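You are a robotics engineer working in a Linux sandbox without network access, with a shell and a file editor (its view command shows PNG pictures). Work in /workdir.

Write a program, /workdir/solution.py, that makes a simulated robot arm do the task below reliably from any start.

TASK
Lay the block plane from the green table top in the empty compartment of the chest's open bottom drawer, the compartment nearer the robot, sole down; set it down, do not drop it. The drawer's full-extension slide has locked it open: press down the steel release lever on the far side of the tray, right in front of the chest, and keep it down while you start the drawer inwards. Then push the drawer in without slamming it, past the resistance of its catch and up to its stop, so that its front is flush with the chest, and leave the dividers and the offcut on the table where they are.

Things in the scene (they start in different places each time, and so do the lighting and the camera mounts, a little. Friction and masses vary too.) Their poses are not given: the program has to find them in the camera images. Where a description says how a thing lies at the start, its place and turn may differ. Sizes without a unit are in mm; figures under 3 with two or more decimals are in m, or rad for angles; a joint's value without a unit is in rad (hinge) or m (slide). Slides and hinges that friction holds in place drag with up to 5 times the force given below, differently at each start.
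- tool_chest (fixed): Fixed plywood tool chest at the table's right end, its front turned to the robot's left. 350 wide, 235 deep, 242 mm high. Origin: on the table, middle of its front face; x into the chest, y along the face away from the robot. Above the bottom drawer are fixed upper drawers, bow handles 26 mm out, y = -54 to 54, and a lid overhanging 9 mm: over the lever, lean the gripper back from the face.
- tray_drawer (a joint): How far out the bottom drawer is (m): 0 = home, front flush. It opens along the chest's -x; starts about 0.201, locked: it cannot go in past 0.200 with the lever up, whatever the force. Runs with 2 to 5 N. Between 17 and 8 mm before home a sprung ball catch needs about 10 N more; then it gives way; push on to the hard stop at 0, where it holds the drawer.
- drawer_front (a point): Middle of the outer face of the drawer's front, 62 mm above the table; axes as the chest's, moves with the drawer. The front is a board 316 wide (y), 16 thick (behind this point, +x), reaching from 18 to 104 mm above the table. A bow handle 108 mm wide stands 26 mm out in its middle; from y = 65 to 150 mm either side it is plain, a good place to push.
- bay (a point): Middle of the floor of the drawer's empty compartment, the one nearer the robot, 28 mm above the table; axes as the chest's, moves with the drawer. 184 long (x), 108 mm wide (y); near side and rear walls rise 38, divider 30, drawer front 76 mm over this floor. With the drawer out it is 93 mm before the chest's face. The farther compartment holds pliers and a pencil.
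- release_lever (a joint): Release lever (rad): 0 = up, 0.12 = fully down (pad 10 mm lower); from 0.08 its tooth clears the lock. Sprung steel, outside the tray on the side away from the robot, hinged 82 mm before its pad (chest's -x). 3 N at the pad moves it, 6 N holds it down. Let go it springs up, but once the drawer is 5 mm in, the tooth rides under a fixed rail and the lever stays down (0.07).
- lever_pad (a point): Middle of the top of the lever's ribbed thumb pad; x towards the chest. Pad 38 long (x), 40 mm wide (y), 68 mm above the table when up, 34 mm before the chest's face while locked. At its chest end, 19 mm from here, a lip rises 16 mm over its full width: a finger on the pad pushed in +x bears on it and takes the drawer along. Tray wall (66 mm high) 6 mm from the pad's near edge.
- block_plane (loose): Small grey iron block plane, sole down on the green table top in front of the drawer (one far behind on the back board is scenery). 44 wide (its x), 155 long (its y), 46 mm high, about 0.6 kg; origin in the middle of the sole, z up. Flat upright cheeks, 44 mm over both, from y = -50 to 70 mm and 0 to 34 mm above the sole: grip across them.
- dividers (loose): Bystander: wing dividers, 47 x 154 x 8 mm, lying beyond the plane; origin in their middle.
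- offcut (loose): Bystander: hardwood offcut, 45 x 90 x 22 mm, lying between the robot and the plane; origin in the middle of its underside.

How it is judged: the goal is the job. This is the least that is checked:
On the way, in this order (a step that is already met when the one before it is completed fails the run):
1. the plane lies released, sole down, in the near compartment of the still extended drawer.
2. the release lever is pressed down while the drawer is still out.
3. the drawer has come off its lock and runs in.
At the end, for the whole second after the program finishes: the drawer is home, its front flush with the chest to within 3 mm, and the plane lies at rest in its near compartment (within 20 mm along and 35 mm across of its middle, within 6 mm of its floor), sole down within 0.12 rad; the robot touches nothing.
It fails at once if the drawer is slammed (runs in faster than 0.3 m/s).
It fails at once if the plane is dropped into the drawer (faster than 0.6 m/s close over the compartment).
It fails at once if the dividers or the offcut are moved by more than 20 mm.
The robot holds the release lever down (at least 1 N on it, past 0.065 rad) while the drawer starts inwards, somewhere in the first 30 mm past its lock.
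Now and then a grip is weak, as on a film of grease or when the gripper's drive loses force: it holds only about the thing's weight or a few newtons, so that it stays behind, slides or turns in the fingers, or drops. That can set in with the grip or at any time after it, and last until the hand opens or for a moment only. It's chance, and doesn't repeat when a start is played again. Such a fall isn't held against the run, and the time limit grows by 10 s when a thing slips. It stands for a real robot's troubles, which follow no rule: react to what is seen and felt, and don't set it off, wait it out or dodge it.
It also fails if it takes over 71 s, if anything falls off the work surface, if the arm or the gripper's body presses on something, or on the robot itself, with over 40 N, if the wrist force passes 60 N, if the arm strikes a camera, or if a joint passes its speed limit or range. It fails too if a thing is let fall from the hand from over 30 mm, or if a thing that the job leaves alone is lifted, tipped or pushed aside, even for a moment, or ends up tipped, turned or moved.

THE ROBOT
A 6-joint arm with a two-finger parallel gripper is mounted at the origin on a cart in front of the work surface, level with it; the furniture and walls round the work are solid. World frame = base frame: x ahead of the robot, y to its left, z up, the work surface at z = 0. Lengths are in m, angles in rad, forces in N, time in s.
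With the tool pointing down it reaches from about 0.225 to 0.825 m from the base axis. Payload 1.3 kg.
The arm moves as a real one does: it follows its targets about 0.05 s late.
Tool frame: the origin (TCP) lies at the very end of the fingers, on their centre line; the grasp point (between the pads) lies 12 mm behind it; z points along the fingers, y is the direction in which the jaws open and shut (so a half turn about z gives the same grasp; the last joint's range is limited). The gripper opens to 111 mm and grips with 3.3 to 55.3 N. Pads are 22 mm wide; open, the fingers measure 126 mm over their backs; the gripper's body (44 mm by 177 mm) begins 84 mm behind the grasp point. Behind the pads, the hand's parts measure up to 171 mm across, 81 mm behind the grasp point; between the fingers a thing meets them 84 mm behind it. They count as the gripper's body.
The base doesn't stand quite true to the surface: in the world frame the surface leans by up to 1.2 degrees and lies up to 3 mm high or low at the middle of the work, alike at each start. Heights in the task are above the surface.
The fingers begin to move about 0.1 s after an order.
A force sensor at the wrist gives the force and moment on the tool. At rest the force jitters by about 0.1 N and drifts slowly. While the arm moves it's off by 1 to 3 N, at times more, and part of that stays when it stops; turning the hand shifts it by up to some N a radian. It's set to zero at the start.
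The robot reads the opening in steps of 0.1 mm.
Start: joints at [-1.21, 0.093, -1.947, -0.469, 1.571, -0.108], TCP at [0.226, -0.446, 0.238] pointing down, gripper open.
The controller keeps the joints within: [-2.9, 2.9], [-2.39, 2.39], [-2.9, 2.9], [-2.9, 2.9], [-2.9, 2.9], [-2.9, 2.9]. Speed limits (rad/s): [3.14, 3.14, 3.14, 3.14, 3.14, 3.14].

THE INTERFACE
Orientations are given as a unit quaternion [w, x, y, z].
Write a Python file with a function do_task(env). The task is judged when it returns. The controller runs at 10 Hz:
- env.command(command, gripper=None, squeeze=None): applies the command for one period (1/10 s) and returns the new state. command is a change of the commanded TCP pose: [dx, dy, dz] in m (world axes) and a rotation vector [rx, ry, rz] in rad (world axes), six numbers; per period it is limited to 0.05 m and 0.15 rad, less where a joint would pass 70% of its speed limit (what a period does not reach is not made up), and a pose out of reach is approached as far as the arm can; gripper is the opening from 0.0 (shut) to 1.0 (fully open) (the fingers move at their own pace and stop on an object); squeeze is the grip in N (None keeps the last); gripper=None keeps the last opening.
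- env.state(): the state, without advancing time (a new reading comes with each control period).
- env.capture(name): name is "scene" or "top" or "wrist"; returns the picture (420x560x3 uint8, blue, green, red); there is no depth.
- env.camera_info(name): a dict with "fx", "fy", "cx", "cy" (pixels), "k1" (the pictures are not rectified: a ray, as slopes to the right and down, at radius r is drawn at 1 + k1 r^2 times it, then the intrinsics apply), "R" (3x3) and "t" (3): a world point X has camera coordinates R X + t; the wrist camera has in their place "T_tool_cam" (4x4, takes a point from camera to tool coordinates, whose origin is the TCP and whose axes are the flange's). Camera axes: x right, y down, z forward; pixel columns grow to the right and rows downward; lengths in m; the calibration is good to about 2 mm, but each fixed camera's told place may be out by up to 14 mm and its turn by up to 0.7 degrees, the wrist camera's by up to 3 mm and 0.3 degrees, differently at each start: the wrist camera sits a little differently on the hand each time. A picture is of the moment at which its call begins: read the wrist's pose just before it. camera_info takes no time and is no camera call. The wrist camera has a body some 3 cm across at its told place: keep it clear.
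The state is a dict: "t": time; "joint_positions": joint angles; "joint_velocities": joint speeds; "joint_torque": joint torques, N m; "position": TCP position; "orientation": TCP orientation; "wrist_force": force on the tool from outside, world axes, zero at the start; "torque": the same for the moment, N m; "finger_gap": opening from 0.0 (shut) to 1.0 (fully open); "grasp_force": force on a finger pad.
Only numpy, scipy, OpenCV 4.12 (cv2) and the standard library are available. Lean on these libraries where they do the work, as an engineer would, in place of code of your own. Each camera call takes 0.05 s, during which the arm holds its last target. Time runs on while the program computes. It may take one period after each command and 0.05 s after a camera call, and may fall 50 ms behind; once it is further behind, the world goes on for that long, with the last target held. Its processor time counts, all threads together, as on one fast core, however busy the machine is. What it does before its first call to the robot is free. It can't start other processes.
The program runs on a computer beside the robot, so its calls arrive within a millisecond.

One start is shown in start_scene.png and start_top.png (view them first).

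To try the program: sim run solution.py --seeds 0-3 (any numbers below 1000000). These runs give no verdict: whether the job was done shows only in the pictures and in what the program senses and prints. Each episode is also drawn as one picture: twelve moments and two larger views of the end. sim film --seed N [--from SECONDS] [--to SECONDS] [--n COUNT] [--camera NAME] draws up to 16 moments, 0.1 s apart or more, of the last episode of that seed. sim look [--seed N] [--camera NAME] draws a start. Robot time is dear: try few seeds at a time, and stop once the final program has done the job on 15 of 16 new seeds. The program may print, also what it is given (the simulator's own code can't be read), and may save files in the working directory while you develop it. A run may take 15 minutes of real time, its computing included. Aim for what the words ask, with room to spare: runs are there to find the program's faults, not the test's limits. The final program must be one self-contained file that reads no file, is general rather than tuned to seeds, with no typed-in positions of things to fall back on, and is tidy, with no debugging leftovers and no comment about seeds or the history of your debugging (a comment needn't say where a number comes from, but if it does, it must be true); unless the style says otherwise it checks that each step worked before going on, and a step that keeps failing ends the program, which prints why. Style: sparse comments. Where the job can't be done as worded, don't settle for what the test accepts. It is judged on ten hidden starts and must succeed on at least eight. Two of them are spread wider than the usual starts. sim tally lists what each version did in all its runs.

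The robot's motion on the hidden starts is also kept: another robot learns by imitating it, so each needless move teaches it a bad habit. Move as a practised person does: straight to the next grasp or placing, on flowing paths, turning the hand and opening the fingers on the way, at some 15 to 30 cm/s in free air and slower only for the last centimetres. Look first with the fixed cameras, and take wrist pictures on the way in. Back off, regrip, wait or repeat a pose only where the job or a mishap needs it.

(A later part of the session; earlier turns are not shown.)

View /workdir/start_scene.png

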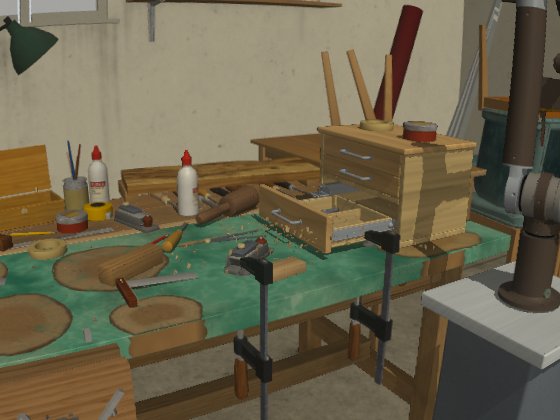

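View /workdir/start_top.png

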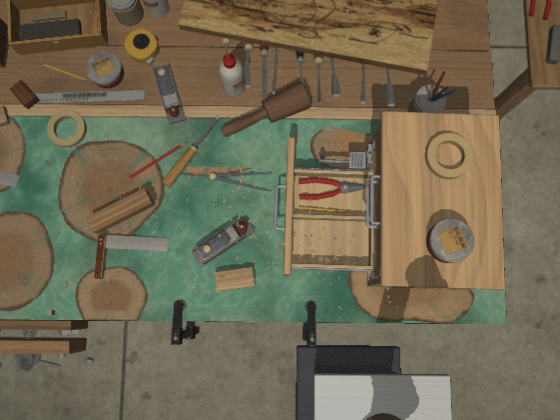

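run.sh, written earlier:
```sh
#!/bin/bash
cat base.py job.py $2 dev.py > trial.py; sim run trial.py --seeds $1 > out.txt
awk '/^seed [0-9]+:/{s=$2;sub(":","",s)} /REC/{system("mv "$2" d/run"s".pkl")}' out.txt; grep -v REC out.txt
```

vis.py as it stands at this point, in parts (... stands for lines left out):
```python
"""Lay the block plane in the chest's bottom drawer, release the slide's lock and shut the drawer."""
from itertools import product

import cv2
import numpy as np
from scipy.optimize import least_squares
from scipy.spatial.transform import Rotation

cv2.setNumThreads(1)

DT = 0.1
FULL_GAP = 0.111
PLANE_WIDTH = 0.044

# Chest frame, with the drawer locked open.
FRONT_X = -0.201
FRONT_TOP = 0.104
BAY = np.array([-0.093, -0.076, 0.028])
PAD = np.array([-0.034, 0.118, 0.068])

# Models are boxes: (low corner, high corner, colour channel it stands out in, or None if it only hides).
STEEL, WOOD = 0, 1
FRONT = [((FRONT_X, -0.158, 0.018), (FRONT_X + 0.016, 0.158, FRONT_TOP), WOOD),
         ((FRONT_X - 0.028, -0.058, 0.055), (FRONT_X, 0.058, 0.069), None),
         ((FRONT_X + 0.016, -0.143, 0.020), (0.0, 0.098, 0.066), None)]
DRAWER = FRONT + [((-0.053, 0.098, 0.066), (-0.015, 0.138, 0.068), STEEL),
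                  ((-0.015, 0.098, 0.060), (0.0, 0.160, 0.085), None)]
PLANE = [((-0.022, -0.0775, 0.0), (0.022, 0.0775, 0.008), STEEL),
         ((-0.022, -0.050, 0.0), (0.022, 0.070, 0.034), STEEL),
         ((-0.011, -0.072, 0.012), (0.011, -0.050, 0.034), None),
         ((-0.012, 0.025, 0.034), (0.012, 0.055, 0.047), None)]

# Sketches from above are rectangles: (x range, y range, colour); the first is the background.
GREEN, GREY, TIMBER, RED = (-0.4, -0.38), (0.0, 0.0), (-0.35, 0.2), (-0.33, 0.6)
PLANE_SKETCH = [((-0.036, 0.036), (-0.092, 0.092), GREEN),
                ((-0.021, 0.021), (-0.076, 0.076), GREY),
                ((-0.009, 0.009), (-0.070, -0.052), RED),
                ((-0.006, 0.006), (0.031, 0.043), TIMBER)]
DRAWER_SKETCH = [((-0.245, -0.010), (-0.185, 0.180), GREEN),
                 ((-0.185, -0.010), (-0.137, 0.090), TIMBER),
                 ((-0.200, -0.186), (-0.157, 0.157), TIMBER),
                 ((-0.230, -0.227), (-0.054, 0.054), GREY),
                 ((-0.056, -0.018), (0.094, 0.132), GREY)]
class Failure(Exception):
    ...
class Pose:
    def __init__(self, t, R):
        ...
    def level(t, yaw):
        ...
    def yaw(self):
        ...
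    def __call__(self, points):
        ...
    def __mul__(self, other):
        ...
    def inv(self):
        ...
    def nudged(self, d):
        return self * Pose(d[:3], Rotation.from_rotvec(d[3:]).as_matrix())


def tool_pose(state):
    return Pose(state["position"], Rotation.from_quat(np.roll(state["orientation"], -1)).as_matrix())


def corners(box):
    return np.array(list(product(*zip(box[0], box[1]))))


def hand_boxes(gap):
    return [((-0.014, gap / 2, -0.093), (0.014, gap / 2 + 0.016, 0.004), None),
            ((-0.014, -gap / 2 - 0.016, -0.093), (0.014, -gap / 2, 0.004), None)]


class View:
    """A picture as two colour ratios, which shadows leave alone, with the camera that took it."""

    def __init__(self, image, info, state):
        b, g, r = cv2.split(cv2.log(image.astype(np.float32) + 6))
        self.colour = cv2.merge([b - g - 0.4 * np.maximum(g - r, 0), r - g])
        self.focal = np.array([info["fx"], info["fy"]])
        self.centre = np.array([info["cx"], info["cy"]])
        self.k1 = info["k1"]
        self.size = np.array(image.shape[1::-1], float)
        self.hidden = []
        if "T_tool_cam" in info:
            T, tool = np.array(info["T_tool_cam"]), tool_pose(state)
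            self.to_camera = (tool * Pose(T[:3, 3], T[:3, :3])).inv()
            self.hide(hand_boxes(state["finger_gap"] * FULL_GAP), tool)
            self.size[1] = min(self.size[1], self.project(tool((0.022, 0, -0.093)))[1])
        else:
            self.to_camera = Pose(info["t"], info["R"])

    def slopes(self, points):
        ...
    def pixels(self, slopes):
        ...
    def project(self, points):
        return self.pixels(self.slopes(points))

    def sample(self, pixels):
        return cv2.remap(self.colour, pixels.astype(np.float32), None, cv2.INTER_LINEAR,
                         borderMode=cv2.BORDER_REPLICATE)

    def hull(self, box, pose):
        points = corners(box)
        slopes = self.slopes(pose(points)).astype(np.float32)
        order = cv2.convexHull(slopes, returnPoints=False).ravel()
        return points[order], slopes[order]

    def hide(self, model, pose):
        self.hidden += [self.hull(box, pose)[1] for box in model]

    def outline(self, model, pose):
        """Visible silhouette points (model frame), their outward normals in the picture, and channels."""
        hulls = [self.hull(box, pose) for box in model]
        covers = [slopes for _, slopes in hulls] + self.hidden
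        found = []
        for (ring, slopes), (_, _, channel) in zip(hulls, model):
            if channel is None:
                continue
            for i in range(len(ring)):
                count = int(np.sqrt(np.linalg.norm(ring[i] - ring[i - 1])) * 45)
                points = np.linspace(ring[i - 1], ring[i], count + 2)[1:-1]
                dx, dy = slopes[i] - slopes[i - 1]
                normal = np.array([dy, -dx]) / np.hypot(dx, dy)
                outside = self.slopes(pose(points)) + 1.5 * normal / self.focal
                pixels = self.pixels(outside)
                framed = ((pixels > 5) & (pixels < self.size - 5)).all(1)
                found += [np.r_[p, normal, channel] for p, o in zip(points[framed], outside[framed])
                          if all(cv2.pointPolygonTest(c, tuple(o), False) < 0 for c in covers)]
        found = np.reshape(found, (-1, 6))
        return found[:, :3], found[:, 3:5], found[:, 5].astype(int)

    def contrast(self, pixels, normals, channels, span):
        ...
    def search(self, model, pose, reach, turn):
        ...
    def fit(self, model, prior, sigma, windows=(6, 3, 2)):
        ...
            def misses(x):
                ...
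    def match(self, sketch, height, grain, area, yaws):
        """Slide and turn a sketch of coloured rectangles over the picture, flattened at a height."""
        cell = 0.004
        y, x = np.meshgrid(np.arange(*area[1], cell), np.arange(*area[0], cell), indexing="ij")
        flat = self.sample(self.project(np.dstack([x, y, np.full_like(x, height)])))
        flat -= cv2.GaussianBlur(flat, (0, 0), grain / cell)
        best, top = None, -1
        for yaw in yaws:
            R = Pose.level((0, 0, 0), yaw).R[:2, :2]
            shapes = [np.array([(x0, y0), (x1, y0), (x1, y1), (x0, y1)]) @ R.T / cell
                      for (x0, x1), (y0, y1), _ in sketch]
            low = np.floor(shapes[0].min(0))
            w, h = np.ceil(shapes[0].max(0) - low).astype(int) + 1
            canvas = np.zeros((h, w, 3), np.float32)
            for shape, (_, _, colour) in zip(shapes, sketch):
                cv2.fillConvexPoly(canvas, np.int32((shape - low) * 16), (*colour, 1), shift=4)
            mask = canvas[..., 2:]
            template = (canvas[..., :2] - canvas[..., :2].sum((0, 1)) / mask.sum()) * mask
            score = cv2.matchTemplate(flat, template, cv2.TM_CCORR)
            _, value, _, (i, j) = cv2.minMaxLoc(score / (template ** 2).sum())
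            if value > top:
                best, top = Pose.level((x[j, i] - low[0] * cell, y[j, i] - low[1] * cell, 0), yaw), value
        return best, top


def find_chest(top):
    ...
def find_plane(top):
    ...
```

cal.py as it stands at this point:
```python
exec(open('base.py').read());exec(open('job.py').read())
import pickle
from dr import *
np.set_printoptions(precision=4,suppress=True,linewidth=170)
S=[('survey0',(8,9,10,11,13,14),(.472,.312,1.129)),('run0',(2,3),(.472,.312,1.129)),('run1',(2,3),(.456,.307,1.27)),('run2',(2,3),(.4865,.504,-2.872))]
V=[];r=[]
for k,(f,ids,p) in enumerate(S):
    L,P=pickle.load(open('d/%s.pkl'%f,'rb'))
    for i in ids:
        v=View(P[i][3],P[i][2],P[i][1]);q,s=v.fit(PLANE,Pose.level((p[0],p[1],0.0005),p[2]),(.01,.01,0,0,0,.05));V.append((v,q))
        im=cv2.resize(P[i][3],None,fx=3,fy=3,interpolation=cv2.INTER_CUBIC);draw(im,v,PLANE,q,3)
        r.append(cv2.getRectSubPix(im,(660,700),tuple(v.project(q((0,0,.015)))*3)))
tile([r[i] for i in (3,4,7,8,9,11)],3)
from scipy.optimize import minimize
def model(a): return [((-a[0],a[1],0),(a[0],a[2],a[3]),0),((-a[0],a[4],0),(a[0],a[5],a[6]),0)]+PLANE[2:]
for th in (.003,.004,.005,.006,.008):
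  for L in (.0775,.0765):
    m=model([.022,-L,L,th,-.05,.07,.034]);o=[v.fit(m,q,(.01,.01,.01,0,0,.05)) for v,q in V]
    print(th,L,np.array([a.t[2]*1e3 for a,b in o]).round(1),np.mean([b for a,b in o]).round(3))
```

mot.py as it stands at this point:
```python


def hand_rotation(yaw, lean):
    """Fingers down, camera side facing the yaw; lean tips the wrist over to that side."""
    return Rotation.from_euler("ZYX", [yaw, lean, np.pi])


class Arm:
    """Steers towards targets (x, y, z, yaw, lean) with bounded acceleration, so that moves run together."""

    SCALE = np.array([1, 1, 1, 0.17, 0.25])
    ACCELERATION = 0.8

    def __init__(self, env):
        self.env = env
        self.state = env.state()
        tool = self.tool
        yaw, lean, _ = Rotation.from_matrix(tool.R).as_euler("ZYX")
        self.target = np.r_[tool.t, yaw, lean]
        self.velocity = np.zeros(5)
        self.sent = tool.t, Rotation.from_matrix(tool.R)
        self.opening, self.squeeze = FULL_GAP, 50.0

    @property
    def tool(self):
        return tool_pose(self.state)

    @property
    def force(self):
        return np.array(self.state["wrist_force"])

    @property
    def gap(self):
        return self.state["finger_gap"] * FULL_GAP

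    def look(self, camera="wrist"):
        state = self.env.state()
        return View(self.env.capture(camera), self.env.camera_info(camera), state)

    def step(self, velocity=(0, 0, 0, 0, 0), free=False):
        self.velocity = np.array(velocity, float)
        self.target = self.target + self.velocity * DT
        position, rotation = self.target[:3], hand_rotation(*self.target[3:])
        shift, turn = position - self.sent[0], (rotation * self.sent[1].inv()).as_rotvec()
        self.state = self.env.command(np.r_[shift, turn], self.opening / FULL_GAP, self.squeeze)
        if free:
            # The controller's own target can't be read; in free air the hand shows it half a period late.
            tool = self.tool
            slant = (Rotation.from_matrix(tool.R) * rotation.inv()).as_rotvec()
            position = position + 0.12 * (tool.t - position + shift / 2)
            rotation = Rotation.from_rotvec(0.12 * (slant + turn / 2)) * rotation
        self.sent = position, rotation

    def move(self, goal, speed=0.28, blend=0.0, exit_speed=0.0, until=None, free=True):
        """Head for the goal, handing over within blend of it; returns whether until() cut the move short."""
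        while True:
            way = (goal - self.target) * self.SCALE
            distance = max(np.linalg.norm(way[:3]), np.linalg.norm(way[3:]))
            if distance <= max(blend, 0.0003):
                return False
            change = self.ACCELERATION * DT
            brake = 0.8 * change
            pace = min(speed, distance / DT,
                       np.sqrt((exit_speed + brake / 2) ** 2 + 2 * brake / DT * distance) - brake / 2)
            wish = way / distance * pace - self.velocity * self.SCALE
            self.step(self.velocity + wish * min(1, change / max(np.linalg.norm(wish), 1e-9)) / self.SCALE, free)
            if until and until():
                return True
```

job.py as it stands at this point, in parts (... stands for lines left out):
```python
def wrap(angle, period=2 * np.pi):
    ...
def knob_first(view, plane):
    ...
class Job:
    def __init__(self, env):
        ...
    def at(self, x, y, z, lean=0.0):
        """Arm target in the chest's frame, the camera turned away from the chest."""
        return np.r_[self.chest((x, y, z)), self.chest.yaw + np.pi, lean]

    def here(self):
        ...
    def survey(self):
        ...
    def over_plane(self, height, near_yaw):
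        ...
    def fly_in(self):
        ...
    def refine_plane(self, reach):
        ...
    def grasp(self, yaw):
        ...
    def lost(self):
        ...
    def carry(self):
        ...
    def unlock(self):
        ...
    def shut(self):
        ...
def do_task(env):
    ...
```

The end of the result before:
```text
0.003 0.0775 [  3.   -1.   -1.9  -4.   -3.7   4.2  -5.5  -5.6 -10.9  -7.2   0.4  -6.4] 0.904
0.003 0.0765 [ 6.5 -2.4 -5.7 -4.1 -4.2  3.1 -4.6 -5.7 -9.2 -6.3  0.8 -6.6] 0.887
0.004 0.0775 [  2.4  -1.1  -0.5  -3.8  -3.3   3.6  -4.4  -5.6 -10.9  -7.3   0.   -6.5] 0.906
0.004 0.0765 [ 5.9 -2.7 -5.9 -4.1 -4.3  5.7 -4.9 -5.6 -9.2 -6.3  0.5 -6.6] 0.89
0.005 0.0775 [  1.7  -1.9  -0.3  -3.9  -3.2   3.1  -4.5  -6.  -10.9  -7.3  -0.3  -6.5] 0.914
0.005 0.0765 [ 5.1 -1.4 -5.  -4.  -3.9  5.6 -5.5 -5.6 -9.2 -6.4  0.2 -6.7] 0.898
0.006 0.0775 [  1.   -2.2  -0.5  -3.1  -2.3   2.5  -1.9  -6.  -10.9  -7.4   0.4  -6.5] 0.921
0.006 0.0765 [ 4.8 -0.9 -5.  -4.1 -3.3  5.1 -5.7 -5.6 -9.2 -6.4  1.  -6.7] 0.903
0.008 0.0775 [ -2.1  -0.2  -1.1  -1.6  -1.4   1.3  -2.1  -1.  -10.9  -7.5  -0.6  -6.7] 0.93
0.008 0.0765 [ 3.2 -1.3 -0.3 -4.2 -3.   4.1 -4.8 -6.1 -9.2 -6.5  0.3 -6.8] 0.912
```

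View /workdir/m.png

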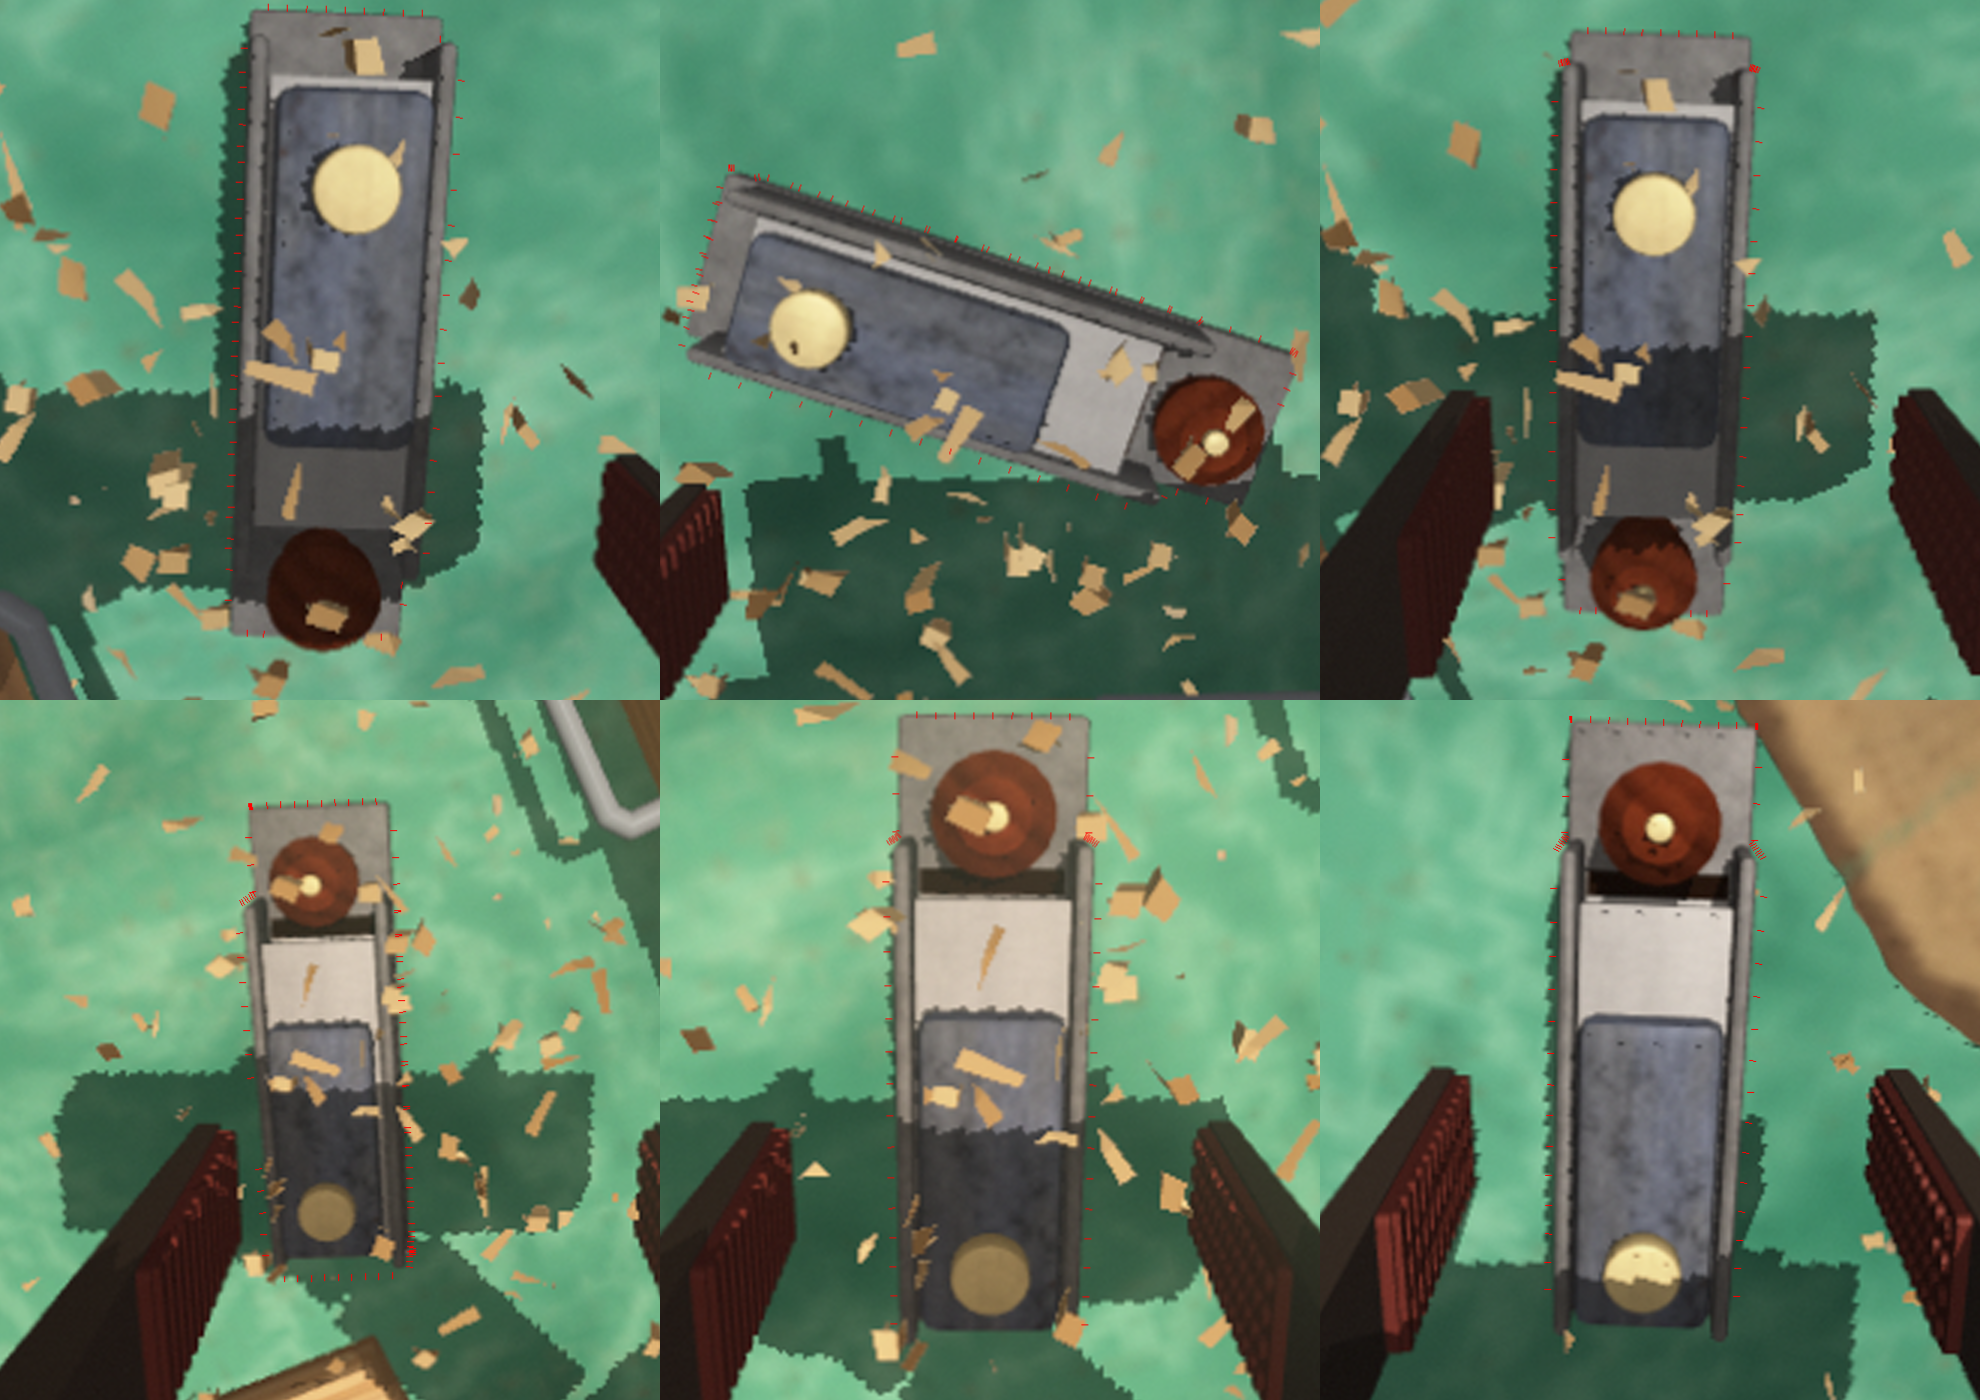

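```bash
cd /workdir; python3 - <<'E'
s=open('base.py').read()
a=s.index("# Models are boxes");b=s.index("# Sketches from")
s=s[:a]+'''STEEL, WOOD, BRASS = range(3)

# A convex piece of a model: the colour channel it stands out in (None: it only hides others),
# and whether it stands proud of the rest, so that its whole outline shows.
Part = namedtuple("Part", "points channel proud", defaults=(None, False))


def box(xs, ys, zs):
    return np.array(list(product(xs, ys, zs)))


def rings(y, profile):
    return np.array([(r * np.cos(a), y + r * np.sin(a), z)
                     for r, z in profile for a in np.radians(np.arange(0, 360, 30))])


DRAWER = [Part(box((FRONT_X, FRONT_X + 0.016), (-0.158, 0.158), (0.018, FRONT_TOP)), WOOD),
          Part(box((FRONT_X - 0.028, FRONT_X), (-0.058, 0.058), (0.055, 0.069))),
          Part(box((FRONT_X + 0.016, 0), (-0.143, 0.098), (0.020, 0.066))),
          Part(box((-0.053, -0.015), (0.098, 0.138), (0.066, 0.068)), STEEL),
          Part(box((-0.015, 0), (0.098, 0.160), (0.060, 0.085)))]
PLANE = [Part(box((-0.0217, 0.0217), (-0.0772, 0.0772), (0, 0.008)), STEEL),
         Part(box((-0.0217, -0.018), (-0.0495, 0.0695), (0.008, 0.033)), STEEL),
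         Part(box((0.018, 0.0217), (-0.0495, 0.0695), (0.008, 0.033)), STEEL),
         Part(box((-0.018, 0.018), (0.030, 0.060), (0.008, 0.040)), STEEL),
         Part(box((-0.019, 0.019), (-0.048, 0.058), (0.008, 0.032))),
         Part(rings(0.041, [(0.009, 0.050)]), BRASS, True),
         Part(rings(-0.057, [(0.011, 0.018), (0.014, 0.026), (0.011, 0.034)]), WOOD, True)]

'''+s[b:]
s=s.replace("from itertools","from collections import namedtuple\nfrom itertools")
a=s.index("def corners(box)");b=s.index("class View")
s=s[:a]+'''def fingers(gap):
    return [Part(np.r_[box((-0.013, 0.013), side * (gap / 2 + np.array([-0.002, 0.010])), [0.003]),
                       box((-0.014, 0.014), side * (gap / 2 + np.array([-0.002, 0.018])), [-0.093])])
            for side in (-1, 1)]


'''+s[b:]
s=s.replace("hand_boxes(","fingers(").replace("def hull(self, box, pose):\n        points = corners(box)","def hull(self, part, pose):\n        points = part.points").replace("self.hull(box, pose)[1] for box in","self.hull(part, pose)[1] for part in").replace("self.hull(box, pose) for box in","self.hull(part, pose) for part in")
s=s.replace("        covers = [slopes for _, slopes in hulls] + self.hidden\n","").replace("(_, _, channel) in zip","(_, channel, proud) in zip").replace("                continue\n            for i in","                continue\n            covers = self.hidden + ([] if proud else [hull for _, hull in hulls])\n            for i in")
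s=s.replace("count = int(np.sqrt","count = 1 if proud else int(np.sqrt")
s=s.replace("self.colour = cv2.merge([b - g - 0.4 * np.maximum(g - r, 0), r - g])","steel = b - g - 0.4 * np.maximum(g - r, 0)\n        self.colour = cv2.merge([steel, r - g, -steel])").replace("np.full_like(x, height)])))","np.full_like(x, height)])))[..., :2].copy()")
open('base.py','w').write(s)
c=open('cal.py').read();c=c[:c.index('from scipy.optimize')]
c+='''
def model(a):
    m=list(PLANE);m[3]=Part(box((-.018,.018),(.03,a[0]),(.008,a[1])),0);m[5]=Part(rings(a[2],[(a[3],a[4])]),2,True)
    m[6]=Part(rings(a[5],[(a[6]*.8,a[7]-a[8]),(a[6],a[7]),(a[6]*.8,a[7]+a[8])]),1,True);return m
def sc(a):
    m=model(a*1e-3);t=0
    for v,q in V:
        p,n,c=v.outline(m,q);k=v.contrast(v.project(q(p))[None],n,c,1.2)[0];t+=sum(k[c==j].mean() for j in range(3) if (c==j).any())
    return -t
a=np.array([60,40,41,9,50,-57,14,26,8.])
for it in range(3):
    a=minimize(sc,a,method='Nelder-Mead',options=dict(maxfev=500,initial_simplex=np.r_[[a],a+np.eye(9)*1.5])).x;print(a,sc(a))
    m=model(a*1e-3);V=[(v,v.fit(m,q,(.01,.01,0,0,0,.05))[0]) for v,q in V]
o=[v.fit(m,q,(.01,.01,.01,0,0,.05)) for v,q in V]
print(np.array([a.t[2]*1e3 for a,b in o]).round(1),np.round([b for a,b in o],2))
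for v,q in V:
    a,b=v.fit(m,q,(.01,.01,.01,.2,.2,.05));print(a.t,a.R[2],b)
'''
open('cal.py','w').write('from scipy.optimize import minimize\n'+c)
E
python3 cal.py
```

```text
[ 61.9894  37.2891  40.5588   9.2336  51.1994 -56.1921  13.9038  26.6759  10.4611] -14.388633
[ 62.319   37.3075  40.4959   9.1457  51.7412 -56.0566  13.8739  27.1305  10.8262] -14.520774
[ 62.4184  37.5449  40.4924   9.1373  51.9677 -55.9978  13.8712  27.2811  10.8499] -14.539442
[ 0.9  2.4  2.   0.9  2.   2.5  2.1  1.2 -0.3  0.1  0.6 -2.7] [0.94 0.95 0.98 0.95 0.95 0.97 0.98 0.95 0.9  0.89 0.99 1.  ]
[0.4707 0.3104 0.0007] [-0.0024 -0.0022  1.    ] 0.9444444444444444
[0.4716 0.3106 0.0023] [ 0.0015 -0.0038  1.    ] 0.9553571428571429
[0.4725 0.3116 0.0017] [-0.0055 -0.0091  0.9999] 0.9595959595959596
[0.4723 0.312  0.0008] [-0.0126 -0.0012  0.9999] 0.946236559139785
[0.4711 0.3108 0.002 ] [-0.005  -0.0038  1.    ] 0.954954954954955
[0.471  0.3113 0.0022] [ 0.0254 -0.0002  0.9997] 0.9587628865979382
[0.4723 0.3115 0.0023] [ 0.003  -0.0055  1.    ] 1.0
[0.4728 0.3121 0.0012] [-0.0033 -0.0048  1.    ] 0.9764705882352941
[ 0.4559  0.3063 -0.0002] [-0.0007 -0.0092  1.    ] 0.9008264462809917
[0.4562 0.306  0.0005] [-0.0011 -0.0211  0.9998] 0.8787878787878788
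[0.4864 0.5051 0.0008] [-0.011   0.0151  0.9998] 0.9878048780487805
[ 0.487   0.5043 -0.0037] [-0.0193 -0.0274  0.9994] 0.9883720930232558
```

```bash
cd /workdir; python3 - <<'E'
s=open('base.py').read()
def rep(a,b):
    global s
    assert a in s,a
    s=s.replace(a,b)
rep("(0.030, 0.060), (0.008, 0.040)","(0.030, 0.0625), (0.008, 0.0375)")
rep("rings(0.041, [(0.009, 0.050)])","rings(0.0405, [(0.009, 0.052)])")
rep("rings(-0.057, [(0.011, 0.018), (0.014, 0.026), (0.011, 0.034)])","rings(-0.056, [(0.011, 0.017), (0.014, 0.027), (0.011, 0.038)])")
rep("SCALE = np.array([1, 1, 1, 0.17, 0.25])","SCALE = np.array([1, 1, 1, 0.21, 0.25])")
rep("if distance <= max(blend, 0.0003):","if distance <= max(blend, exit_speed * DT, 0.0003):")
rep("until=None, free=True):","until=None):")
rep("/ self.SCALE, free)","/ self.SCALE)")
rep("0, 0), free=False):","0, 0)):")
rep("        if free:","        if self.free:")
rep("        self.doubt = 0.005 ** 2\n","        self.free, self.doubt = True, 0.005 ** 2\n")
rep('''        flat = self.sample(self.project(np.dstack([x, y, np.full_like(x, height)])))[..., :2].copy()
''','''        pixels = self.project(np.dstack([x, y, np.full_like(x, height)])).astype(np.float32)
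        clear = np.ones(self.size[::-1].astype(int), np.uint8)
        for hull in self.hidden:
            cv2.fillConvexPoly(clear, np.int32(self.pixels(hull)), 0)
        flat = self.sample(pixels)[..., :2].copy()
        flat[cv2.remap(clear, pixels, None, cv2.INTER_NEAREST) == 0] = GREEN
''')
rep("yaw), value\n        return best, top","yaw), value\n        return best")
open('base.py','w').write(s)
E
cat > job.py <<'E'


def wrap(angle, period):
    return (angle + period / 2) % period - period / 2


def locate_plane(view, area, poses, sigma, windows):
    """Best fit of the plane in the area, trying it both ways round at each (sole height, pitches)."""
    fits = []
    for height, pitches in poses:
        guess = view.match(PLANE_SKETCH, height + 0.02, 0.03, area, np.radians(np.arange(0, 360, 8)))
        for half_turn, pitch in product((0, np.pi), pitches):
            start = guess.nudged((0, 0, height, 0, 0, half_turn)).nudged((0, 0, 0, pitch, 0, 0))
            fits.append(view.fit(PLANE, start, sigma, windows))
    return max(fits, key=lambda fit: fit[1])


class Job:
    def __init__(self, env):
        self.arm = Arm(env)
        top = self.arm.look("top")
        guess = top.match(DRAWER_SKETCH, 0.09, 0.012, ((0.2, 0.95), (-0.2, 0.5)), np.radians(np.arange(-122, -57, 4)))
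        guess = top.search(DRAWER, guess, 0.036, 0.06)
        self.chest, share = top.fit(DRAWER, guess, (0.01, 0.01, 0, 0, 0, 0.05), (3, 2))
        log("top chest", self.chest, share)
        if share < 0.35:
            raise Failure("the top camera does not show the open drawer")
        self.plane, share = locate_plane(top, ((0.22, 0.82), (0.1, 0.75)), [(0, [0])], (0.01, 0.01, 0, 0, 0, 0.1), (3, 2))
        log("top plane", self.plane, share)
        if share < 0.3:
            raise Failure("the top camera does not show the block plane")
        self.held, self.grip_gap, self.grip_tare = None, None, None

    def at(self, x, y, z, lean=0.0):
        """Arm target in the chest's frame, the camera turned away from the chest."""
        return np.r_[self.chest((x, y, z)), self.chest.yaw + np.pi, lean]

    def here(self):
        return self.chest.inv()(self.arm.tool.t)

    def tip(self):
        """Chest x of the leaning fingers' leading edge."""
        return self.chest.inv()(self.arm.tool((-HALF_FINGER, 0, 0)))[0]

    def refine_chest(self, view):
        chest, share = view.fit(DRAWER, self.chest, (0.003, 0.003, 0.001, 0, 0, 0.005), (9, 3, 2))
        log("chest", chest, share)
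        if share > 0.7:
            self.chest = chest

    def refine_plane(self, view, reach):
        guess = view.search(PLANE, self.plane, reach, 0)
        for half_turn in (0, np.pi):
            plane, share = view.fit(PLANE, guess.nudged((0, 0, 0, 0, 0, half_turn)), (0.01, 0.01, 0.003, 0.03, 0.03, 0.08))
            log("plane", plane, share, plane.R[2])
            if share > 0.7:
                self.plane = plane
                return True
        return False

    def over_plane(self, height, near_yaw):
        """Arm target with the jaws across the cheeks, leaning only to the camera's side if the plane does."""
        yaw = near_yaw + wrap(self.plane.yaw + np.pi / 2 - near_yaw, np.pi)
        lean = np.arcsin(self.plane.R[:2, 2] @ (np.cos(yaw), np.sin(yaw)))
        lean = min(lean, 0.6) if lean > 0.08 else 0.0
        offset = hand_rotation(yaw, lean).apply((0, 0, 0.02 - height))
        return np.r_[self.plane((0, 0.004, 0.02)) + offset, yaw, lean]

    def fly_in(self):
        """Over the chest towards the plane, measuring the drawer in passing; returns the grasp's yaw."""
        arm = self.arm
        start, end = arm.target, self.over_plane(HOVER, np.radians(65))
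        route = np.array([start, self.at(0.27, -0.21, 0.325), self.at(0, -0.10, 0.325), self.at(-0.17, -0.06, 0.25), end])
        run = np.r_[0, np.linalg.norm(np.diff(route[:, :3], axis=0), axis=1).cumsum()]
        route[:, 3] = np.interp(run, (0, run[-1] - 0.05), (start[3], end[3]))
        for goal in route[1:4]:
            arm.move(goal, blend=0.06, exit_speed=0.2)
        for _ in range(2):
            view = arm.look()
            guess = view.search(DRAWER, self.chest, 0.045, 0.06)
            chest, share = view.fit(DRAWER, guess, (0.01, 0.01, 0.003, 0, 0, 0.03))
            log("chest", chest, share)
            if share > 0.6:
                self.plane.t[:2] += (chest((FRONT_X, 0, 0)) - self.chest((FRONT_X, 0, 0)))[:2]
                self.chest = chest
                return end[3]
            arm.move(self.at(-0.14, 0, 0.27))
        raise Failure("the wrist camera does not show the drawer where the top camera did")

    def grasp(self, yaw):
        arm = self.arm
        arm.opening, arm.squeeze = 0.07, GRIP
        arm.move(self.over_plane(HOVER, yaw), blend=0.05, exit_speed=0.1)
        seen = self.refine_plane(arm.look(), 0.027)
        arm.move(self.over_plane(HOVER, yaw), blend=0.03)
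        arm.move(self.over_plane(0.065, yaw), blend=0.02)
        if not (self.refine_plane(arm.look(), 0.006 if seen else 0.027) or seen):
            return False

        # Beside the drawer, hold the cheeks higher so that the gripper's body stays above the front.
        body = self.chest.inv()(self.plane(box((-0.089, 0.089), (-0.022, 0.03), [0])))[:, 0]
        beside = body.max() > FRONT_X - 0.008 and self.plane.t[2] < 0.015
        tare = arm.force
        if arm.move(self.over_plane(0.017 if beside else 0.008, yaw), speed=0.12,
                    until=lambda: arm.force[2] - tare[2] > 10):
            log("BUMP", arm.tool, arm.force - tare)
            arm.step()
            return False
        arm.free, arm.opening = False, 0.0
        arm.step()
        self.grip_tare = arm.force[2]
        for _ in range(12):
            gap = arm.gap
            arm.step()
            if arm.state["grasp_force"] > 1 and gap - arm.gap < 0.0005:
                break
        self.held, self.grip_gap = arm.tool.inv() * self.plane, arm.gap
        log("held", self.held, arm.gap, arm.state["grasp_force"], beside)
        return not self.dropped() and not self.slipping()

    def dropped(self):
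        return abs(self.arm.gap - PLANE_WIDTH) > 0.004

    def slipping(self):
        return self.arm.gap < self.grip_gap - 0.0008 or self.arm.state["grasp_force"] < 0.4 * GRIP

    def holding(self, sole, yaw):
        """Arm target that has the held plane level, the middle of its sole at a point."""
        normal = self.held.R[:, 2]
        lean = np.arctan2(-normal[0], -normal[2])
        lean = np.clip(lean, -0.7, 0.7) if abs(lean) > 0.05 else 0.0
        return np.r_[sole - hand_rotation(yaw, lean).apply(self.held.t), yaw, lean]

    def check_hold(self):
        """Measure how the plane sits in the fingers; returns whether it can go into the bay like that."""
        if self.dropped():
            return False
        tool, view = self.arm.tool, self.arm.look()
        pivot = Pose((0, 0, -0.012), np.eye(3))
        sigma = (0.002, 0.01, 0.008, 0.15, 0.01, 0.02)
        for pitch in (0, 0.2, -0.2, 0.4, -0.4, 0.6, -0.6):
            guess = tool * pivot.nudged((0, 0, 0, 0, pitch, 0)) * pivot.inv() * self.held
            plane, share = view.fit(PLANE, guess, sigma, (16, 6, 3, 2))
            log("in hand", tool.inv() * plane, share, plane.R[2], self.arm.force[2] - self.grip_tare, self.arm.gap)
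            if share > 0.75:
                self.held = tool.inv() * plane
                if self.here()[0] > FRONT_X:
                    view.hide(PLANE, plane)
                    self.refine_chest(view)
                return self.held.t[2] < 0.028 and -0.12 < self.holding(np.zeros(3), 0)[4] < 0.6
        return False

    def lower(self, sole, yaw):
        """Lower the held plane until what is under it takes its weight; returns how far above the point."""
        arm = self.arm
        arm.move(self.holding(sole + (0, 0, 0.005), yaw), speed=0.15, exit_speed=0.02,
                 until=lambda: self.dropped() or arm.force[2] > self.grip_tare + 4)
        if not self.dropped() and arm.force[2] <= self.grip_tare + 4:
            arm.move(self.holding(sole - (0, 0, 0.012), yaw), speed=0.022,
                     until=lambda: self.dropped() or arm.force[2] > self.grip_tare + 0.5)
        arm.velocity[:] = 0
        log("lowered", arm.tool(self.held.t) - sole, arm.force[2] - self.grip_tare)
        return arm.tool(self.held.t)[2] - sole[2]

    def carry(self):
        """Take the held plane to the bay's floor; if the grip fails, set it back where it came from."""
        arm = self.arm
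        origin, origin_yaw, yaw = self.plane.t, arm.target[3], self.chest.yaw + np.pi
        above_origin = np.r_[origin[:2], max(CARRY + 0.01, origin[2] + 0.07)]

        # While high, keep to the bay's near side, clear of the upper drawers' handles.
        def over_bay(height):
            return self.holding(self.chest((BAY[0], BAY[1] - 0.013, height)), yaw)

        lift = arm.target + np.r_[above_origin - origin, 0, 0]
        sound = not arm.move(lift, blend=0.065, until=self.slipping) and self.check_hold()
        if sound:
            arm.move(lift, blend=0.04, until=self.dropped)
            arm.move(over_bay(CARRY), blend=0.015, until=self.dropped)
            if self.check_hold():
                arm.move(over_bay(CARRY - 0.035), speed=0.12, blend=0.015, until=self.dropped)
                if self.lower(self.chest(BAY), yaw) < 0.01 or self.dropped():
                    return
                self.check_hold()
                if self.dropped() or self.chest.inv()(arm.tool(self.held.t))[2] < BAY[2] + 0.02:
                    return
                arm.move(over_bay(CARRY), blend=0.01, until=self.dropped)
            if not self.dropped():
                arm.move(self.holding(above_origin, origin_yaw), blend=0.01, until=self.dropped)
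        if not self.dropped():
            self.lower(origin, origin_yaw)

    def release(self):
        arm = self.arm
        arm.opening = max(0.062, arm.gap)
        for _ in range(10):
            if arm.gap > PLANE_WIDTH + 0.006:
                break
            arm.step()
        arm.free = True

    def stowed(self):
        offset = abs(self.chest.inv()(self.plane.t) - BAY)
        log("stowed?", self.chest.inv()(self.plane.t) - BAY, self.plane.R[2])
        return (offset < (0.019, 0.034, 0.008)).all() and self.plane.R[2, 2] > np.cos(0.11)

    def find_again(self):
        arm = self.arm
        x, y, z = self.here()
        arm.free, arm.opening = True, 0.07
        arm.move(np.r_[arm.target[:2], max(z, HOVER), arm.target[3:]], blend=0.03)
        arm.move(np.r_[self.chest((min(x + 0.02, -0.11), y, 0.2)), arm.target[3], 0])
        for _ in range(2):
            area = [(c - 0.22, c + 0.22) for c in arm.tool.t[:2]]
            poses = [(0, [0]), (0.04, [0, 0.3, -0.3]), (0.07, [0.5, -0.5])]
            view = arm.look()
            for guesses in (poses[:1], poses[1:]):
                self.plane, share = locate_plane(view, area, guesses, (0.02, 0.02, 0.03, 0.3, 0.3, 0.15), (12, 8, 4, 2))
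                log("again", self.plane, share, self.plane.R[2])
                if share > 0.7:
                    return
            arm.move(self.at(FRONT_X - 0.06, y, 0.24))
        raise Failure("the plane slipped and is not to be seen lying sole down")

    def stow(self):
        arm = self.arm
        yaw = self.fly_in()
        for _ in range(5):
            if self.grasp(yaw):
                self.carry()
                self.plane = arm.tool * self.held
            in_hand = arm.gap > PLANE_WIDTH - 0.012
            if in_hand:
                self.release()
            if in_hand and self.stowed():
                arm.move(np.r_[arm.target[:2], HOVER, arm.target[3:]], blend=0.04)
                arm.opening, arm.squeeze = 0.0, 20.0
                arm.move(self.at(-0.06, 0.05, 0.125, 0.35), blend=0.06, exit_speed=0.2)
                view = arm.look()
                self.refine_chest(view)
                if self.refine_plane(view, 0.012) and self.stowed():
                    return
            self.find_again()
            if self.stowed():
                return
            yaw = arm.target[3] if self.plane.R[2, 2] > 0.99 else self.chest.yaw + np.pi
            yaw = np.clip(yaw, np.radians(50), np.radians(80))
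        raise Failure("the plane could not be laid in the drawer in five tries")

    def push(self, tare, speed, down, done):
        """Advance into the chest, yielding sideways and bearing down with a force; False if it jams first."""
        arm = self.arm
        for _ in range(150):
            force = (tare - arm.force) @ self.chest.R
            if done(force[0]):
                return True
            if np.linalg.norm(force) > PUSH_LIMIT:
                break
            pace = min(speed(), max(arm.velocity[:3] @ self.chest.R[:, 0], 0) + 0.04)
            give = 0.0005 * ((0, down) - force[1:] * (1, -1)) * (1, -1)
            arm.step(np.r_[self.chest.R @ np.r_[pace, give], 0, 0])
        return False

    def ease_off(self, tare):
        """Take the arm's spring out of a push before the fingers leave."""
        arm, inward = self.arm, self.chest.R[:, 0]
        arm.velocity[:] = 0
        ahead = (arm.target[:3] - arm.tool.t) @ inward
        arm.move(arm.target - np.r_[ahead * inward, 0, 0], speed=0.15, blend=0.004,
                 until=lambda: (tare - arm.force) @ inward < 3)

    def unlock(self):
        arm = self.arm
        x, y, z = PAD + (0.003, 0.001, HALF_FINGER * np.sin(LEVER_LEAN))
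        arm.free, arm.opening, arm.squeeze = True, 0.0, 20.0
        arm.move(self.at(x - 0.006, y, z + 0.035, LEVER_LEAN), blend=0.015)
        arm.move(self.at(x, y, z + 0.005, LEVER_LEAN), speed=0.08, exit_speed=0.03)
        tare, arm.free = arm.force, False
        pressed = arm.move(self.at(x, y, z - 0.025, LEVER_LEAN), speed=0.025, until=lambda: arm.force[2] - tare[2] > 10)
        log("pressed", pressed, self.here() - (x, y, z), arm.force - tare)
        start = self.tip()
        moved = (pressed and self.here()[2] < z - 0.003
                 and self.push(tare, lambda: 0.04, 11, lambda _: self.tip() > start + 0.014))
        log("slid", moved, self.here() - (x, y, z), arm.force - tare)
        self.ease_off(tare)
        arm.move(self.at(-0.05, y, HOVER + 0.01, LEVER_LEAN), blend=0.03)
        return moved

    def shut(self):
        """Push the drawer home by its front; returns False if it turns out to be still locked."""
        arm, y, z = self.arm, 0.105, 0.074
        arm.free = True
        arm.move(self.at(FRONT_X - 0.025, y, HOVER + 0.005, PUSH_LEAN), blend=0.025)
        arm.move(self.at(FRONT_X - 0.02, y, z, PUSH_LEAN), blend=0.012)
        arm.move(self.at(FRONT_X - 0.008, y, z, PUSH_LEAN), speed=0.08, exit_speed=0.03)
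        tare, arm.free = arm.force, False

        def pace():
            return 0.06 if self.tip() < FRONT_X + 0.022 else np.clip(-2.5 * (self.tip() + 0.02), 0.04, 0.15)

        if not self.push(tare, pace, 0, lambda _: self.tip() > -0.028):
            stuck = self.tip()
            self.ease_off(tare)
            arm.move(self.at(stuck - 0.03, y, z, PUSH_LEAN), blend=0.01)
            if stuck > FRONT_X + 0.01:
                raise Failure(f"the drawer jams {-stuck * 1000:.0f} mm before home")
            arm.move(self.at(stuck - 0.03, y, HOVER + 0.015, PUSH_LEAN), blend=0.015)
            arm.move(self.at(-0.1, y, HOVER + 0.005, LEVER_LEAN), blend=0.04)
            return False

        # The catch resists too, but before the last few millimetres.
        drag = (tare - arm.force) @ self.chest.R[:, 0]
        home = self.push(tare, lambda: 0.04, 0, lambda force: self.tip() > -0.006 and force > min(drag + 12, 36))
        stop = self.tip()
        log("home", home, stop, drag, arm.force - tare, self.here())
        self.ease_off(tare)
        arm.move(self.at(stop - 0.045, y, z + 0.015, PUSH_LEAN), speed=0.15)
        arm.step()
        if not home:
            raise Failure(f"the drawer stops {-stop * 1000:.0f} mm before home")
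        return True


def do_task(env):
    try:
        job = Job(env)
        job.stow()
        if not any(job.unlock() and job.shut() for _ in range(3)):
            raise Failure("the drawer did not come off its lock in three tries")
        print("Done: the plane is in the drawer and the drawer is shut.")
    except Failure as why:
        print("Stopped:", why)
E
python3 - <<'E'
s=open('base.py').read()
s=s.replace("PLANE_WIDTH = 0.044\n","""HALF_FINGER = 0.011
PLANE_WIDTH = 0.044
GRIP = 50.0
PUSH_LIMIT = 42.0
HOVER = 0.13
CARRY = 0.13
LEVER_LEAN = 0.5
PUSH_LEAN = 0.75
""").replace("FULL_GAP, 50.0","FULL_GAP, GRIP")
open('base.py','w').write(s)
s=open('job.py').read()
s=s.replace("give = 0.0005 * ((0, down) - force[1:] * (1, -1)) * (1, -1)","give = -0.0005 * (force[1:] + (0, down))")
open('job.py','w').write(s)
E
./run.sh 2-5
```

```text
seed 2: ran (21.12 s, 0.32 s of it while the program computed)
  peaks (forces smoothed over 0.04 s; joint_speed as a share of its limit): {'wrist_N': 24.49, 'joint_speed': 0.33}
  printed:
    0.0 top chest [ 0.5507 -0.0349  0.    ] -1.670 0.7333
    0.0 top plane [0.4983 0.5118 0.    ] -2.872 0.9917
    2.7 chest [ 0.5373 -0.0375  0.0014] -1.669 0.8824
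    4.2 plane [0.4863 0.5051 0.0007] -2.870 0.9878 [-0.008   0.0142  0.9999]
    4.7 plane [ 0.4871  0.5042 -0.003 ] -2.871 0.9886 [-0.0162 -0.0211  0.9996]
    6.0 held [0.0051 0.0008 0.0096] 1.571 0.0429 49.9660 False
    6.5 in hand [0.006  0.0007 0.0098] 1.567 1.0000 [ 0.009  -0.0329  0.9994] -6.1958 0.0429
    8.4 in hand [0.0059 0.0005 0.009 ] 1.571 1.0000 [-0.0068 -0.0307  0.9995] -7.3269 0.0429
    8.4 chest [ 0.5373 -0.04    0.0018] -1.675 0.8857
    10.0 lowered [ 0.0028  0.0001 -0.0035] 6.6303
    10.2 stowed? [-0.0004  0.0027 -0.0035] [-0.0267 -0.0395  0.9989]
    11.1 chest [ 0.5395 -0.0397  0.0023] -1.672 0.6818
    11.1 plane [0.4757 0.0595 0.0275] 3.051 0.9237 [ 0.0023 -0.0128  0.9999]
    11.1 stowed? [ 0.0004  0.0044 -0.0023] [ 0.0023 -0.0128  0.9999]
    13.0 pressed True [ 0.0015  0.0011 -0.0083] [-6.9393  1.0711 12.6869]
    13.8 slid True [ 0.0155  0.0011 -0.0088] [-2.697   9.0384 15.8247]
    18.9 home True -0.0018 8.6837 [-2.1575 22.9626  4.0712] [-0.0102  0.1044  0.0742]
    Done: the plane is in the drawer and the drawer is shut.
seed 3: ran (20.11 s, 0.21 s of it while the program computed)
  peaks (forces smoothed over 0.04 s; joint_speed as a share of its limit): {'wrist_N': 24.96, 'joint_speed': 0.51}
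  printed:
    0.0 top chest [0.4943 0.0521 0.    ] -1.548 0.9605
    0.0 top plane [0.552  0.3389 0.    ] 1.853 0.8971
    2.9 chest [0.4915 0.064  0.0003] -1.552 0.9688
    3.6 plane [0.5504 0.35   0.0037] 1.857 0.8707 [-0.0031  0.0026  1.    ]
    4.1 plane [0.5502 0.35   0.002 ] 1.853 0.9798 [-0.0049 -0.0186  0.9998]
    5.3 held [ 0.0044 -0.0001  0.0195] 1.573 0.0427 49.9940 True
    5.7 in hand [0.0054 0.0001 0.0218] 1.572 1.0000 [-0.0128 -0.0319  0.9994] -4.7655 0.0427
    7.2 in hand [0.0052 0.0001 0.0218] 1.572 1.0000 [0.0093 0.0073 0.9999] -6.6237 0.0427
    7.2 chest [0.4921 0.063  0.0028] -1.552 0.9302
    8.8 lowered [ 0.0032  0.0004 -0.0045] 9.3918
    9.0 stowed? [-0.0003  0.0032 -0.0045] [-0.0143 -0.0522  0.9985]
    9.9 chest [0.491  0.0637 0.0045] -1.551 0.8750
    9.9 plane [0.418  0.1542 0.0287] -3.129 0.9346 [-0.0088 -0.0022  1.    ]
    9.9 stowed? [ 0.001   0.0048 -0.0038] [-0.0088 -0.0022  1.    ]
    12.0 pressed True [ 0.0014  0.0014 -0.0117] [-11.8377  -1.7319  15.8259]
    12.8 slid True [ 0.0154  0.001  -0.012 ] [-4.2042  6.1658 15.6046]
    17.9 home True 0.0025 6.3055 [-3.4047 19.125   3.8097] [-0.0059  0.1035  0.0772]
    Done: the plane is in the drawer and the drawer is shut.
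seed 4: ran (20.13 s, 0.23 s of it while the program computed)
  peaks (forces smoothed over 0.04 s; joint_speed as a share of its limit): {'wrist_N': 20.43, 'joint_speed': 0.55}
  printed:
    0.0 top chest [0.5332 0.0461 0.    ] -1.678 0.9189
    0.0 top plane [0.4714 0.3752 0.    ] 1.554 0.9348
    2.9 chest [ 0.5491  0.044  -0.0018] -1.667 0.9032
    3.6 plane [ 0.4803  0.372  -0.0013] 1.574 0.9907 [ 0.0072 -0.0062  1.    ]
    4.1 plane [ 0.4807  0.3722 -0.0028] 1.570 0.8990 [-0.0002 -0.0258  0.9997]
    5.3 held [ 0.0047 -0.0001  0.0107] 1.573 0.0428 49.9741 False
    5.8 in hand [ 0.0057 -0.0002  0.0128] 1.574 1.0000 [-0.0121 -0.0365  0.9993] -4.9862 0.0428
    7.4 in hand [ 0.0056 -0.0003  0.0125] 1.576 1.0000 [0.0151 0.0082 0.9999] -5.7304 0.0428
    7.4 chest [ 0.5471  0.0434 -0.001 ] -1.671 0.9118
    8.9 lowered [ 0.0021 -0.     -0.003 ] 3.2558
    9.1 stowed? [-0.0002  0.0021 -0.003 ] [-0.0094 -0.051   0.9987]
    10.0 chest [0.5469 0.0437 0.0015] -1.669 0.8000
    10.0 plane [0.4831 0.1423 0.0256] 3.046 0.9646 [-0.0065 -0.005   1.    ]
    10.0 stowed? [ 0.0011  0.0029 -0.0039] [-0.0065 -0.005   1.    ]
    11.9 pressed True [ 0.0014  0.0011 -0.0075] [-8.3596 -1.3817 12.1654]
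    12.8 slid True [ 0.0191  0.0009 -0.0079] [-1.4791  5.8674 14.6493]
    17.9 home True 0.0023 6.8144 [ 1.8482 19.721   2.2443] [-0.0061  0.1032  0.0784]
    Done: the plane is in the drawer and the drawer is shut.
seed 5: ran (20.12 s, 0.22 s of it while the program computed)
  peaks (forces smoothed over 0.04 s; joint_speed as a share of its limit): {'wrist_N': 23.69, 'joint_speed': 0.49}
  printed:
    0.0 top chest [0.5418 0.0052 0.    ] -1.638 0.9733
    0.0 top plane [0.54   0.4019 0.    ] -1.171 0.9357
    2.8 chest [ 0.5476  0.0051 -0.0008] -1.627 0.9667
    3.8 plane [0.5423 0.4036 0.0004] -1.171 1.0000 [0.0039 0.0151 0.9999]
    4.3 plane [ 0.5421  0.404  -0.001 ] -1.172 0.9659 [0.0065 0.0254 0.9997]
    5.4 held [-0.0034 -0.0004  0.0108] -1.571 0.0428 55.5903 False
    5.8 in hand [-0.003   0.0008  0.0124] -1.568 1.0000 [0.0279 0.0136 0.9995] -3.8903 0.0428
    7.4 in hand [-0.003   0.0009  0.0129] -1.571 0.9811 [0.0033 0.0324 0.9995] -5.0593 0.0428
    7.4 chest [0.5469 0.0075 0.0012] -1.626 0.8919
    8.9 lowered [ 0.0022 -0.0022 -0.0045] 0.9161
    9.1 stowed? [ 0.002   0.0023 -0.0045] [0.0211 0.0354 0.9992]
    10.0 chest [0.548  0.0076 0.0005] -1.623 0.9444
    10.0 plane [0.4792 0.1021 0.0268] -0.060 0.9802 [0.0086 0.0074 0.9999]
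    10.0 stowed? [ 0.0023  0.0024 -0.0017] [0.0086 0.0074 0.9999]
    11.9 pressed True [ 0.0013  0.0019 -0.0063] [-8.7187 -1.4777 13.3536]
    12.8 slid True [ 0.0189  0.0017 -0.0067] [-2.8168  7.2495 15.7347]
    17.9 home True 0.0038 7.7901 [-2.5404 21.6904  4.8043] [-0.0046  0.1052  0.0782]
    Done: the plane is in the drawer and the drawer is shut.
seed 2 drawn, picture: /workdir/pics/film_12_2.png
seed 3 drawn, picture: /workdir/pics/film_12_3.png
seed 4 drawn, picture: /workdir/pics/film_12_4.png
seed 5 drawn, picture: /workdir/pics/film_12_5.png
4 run
```

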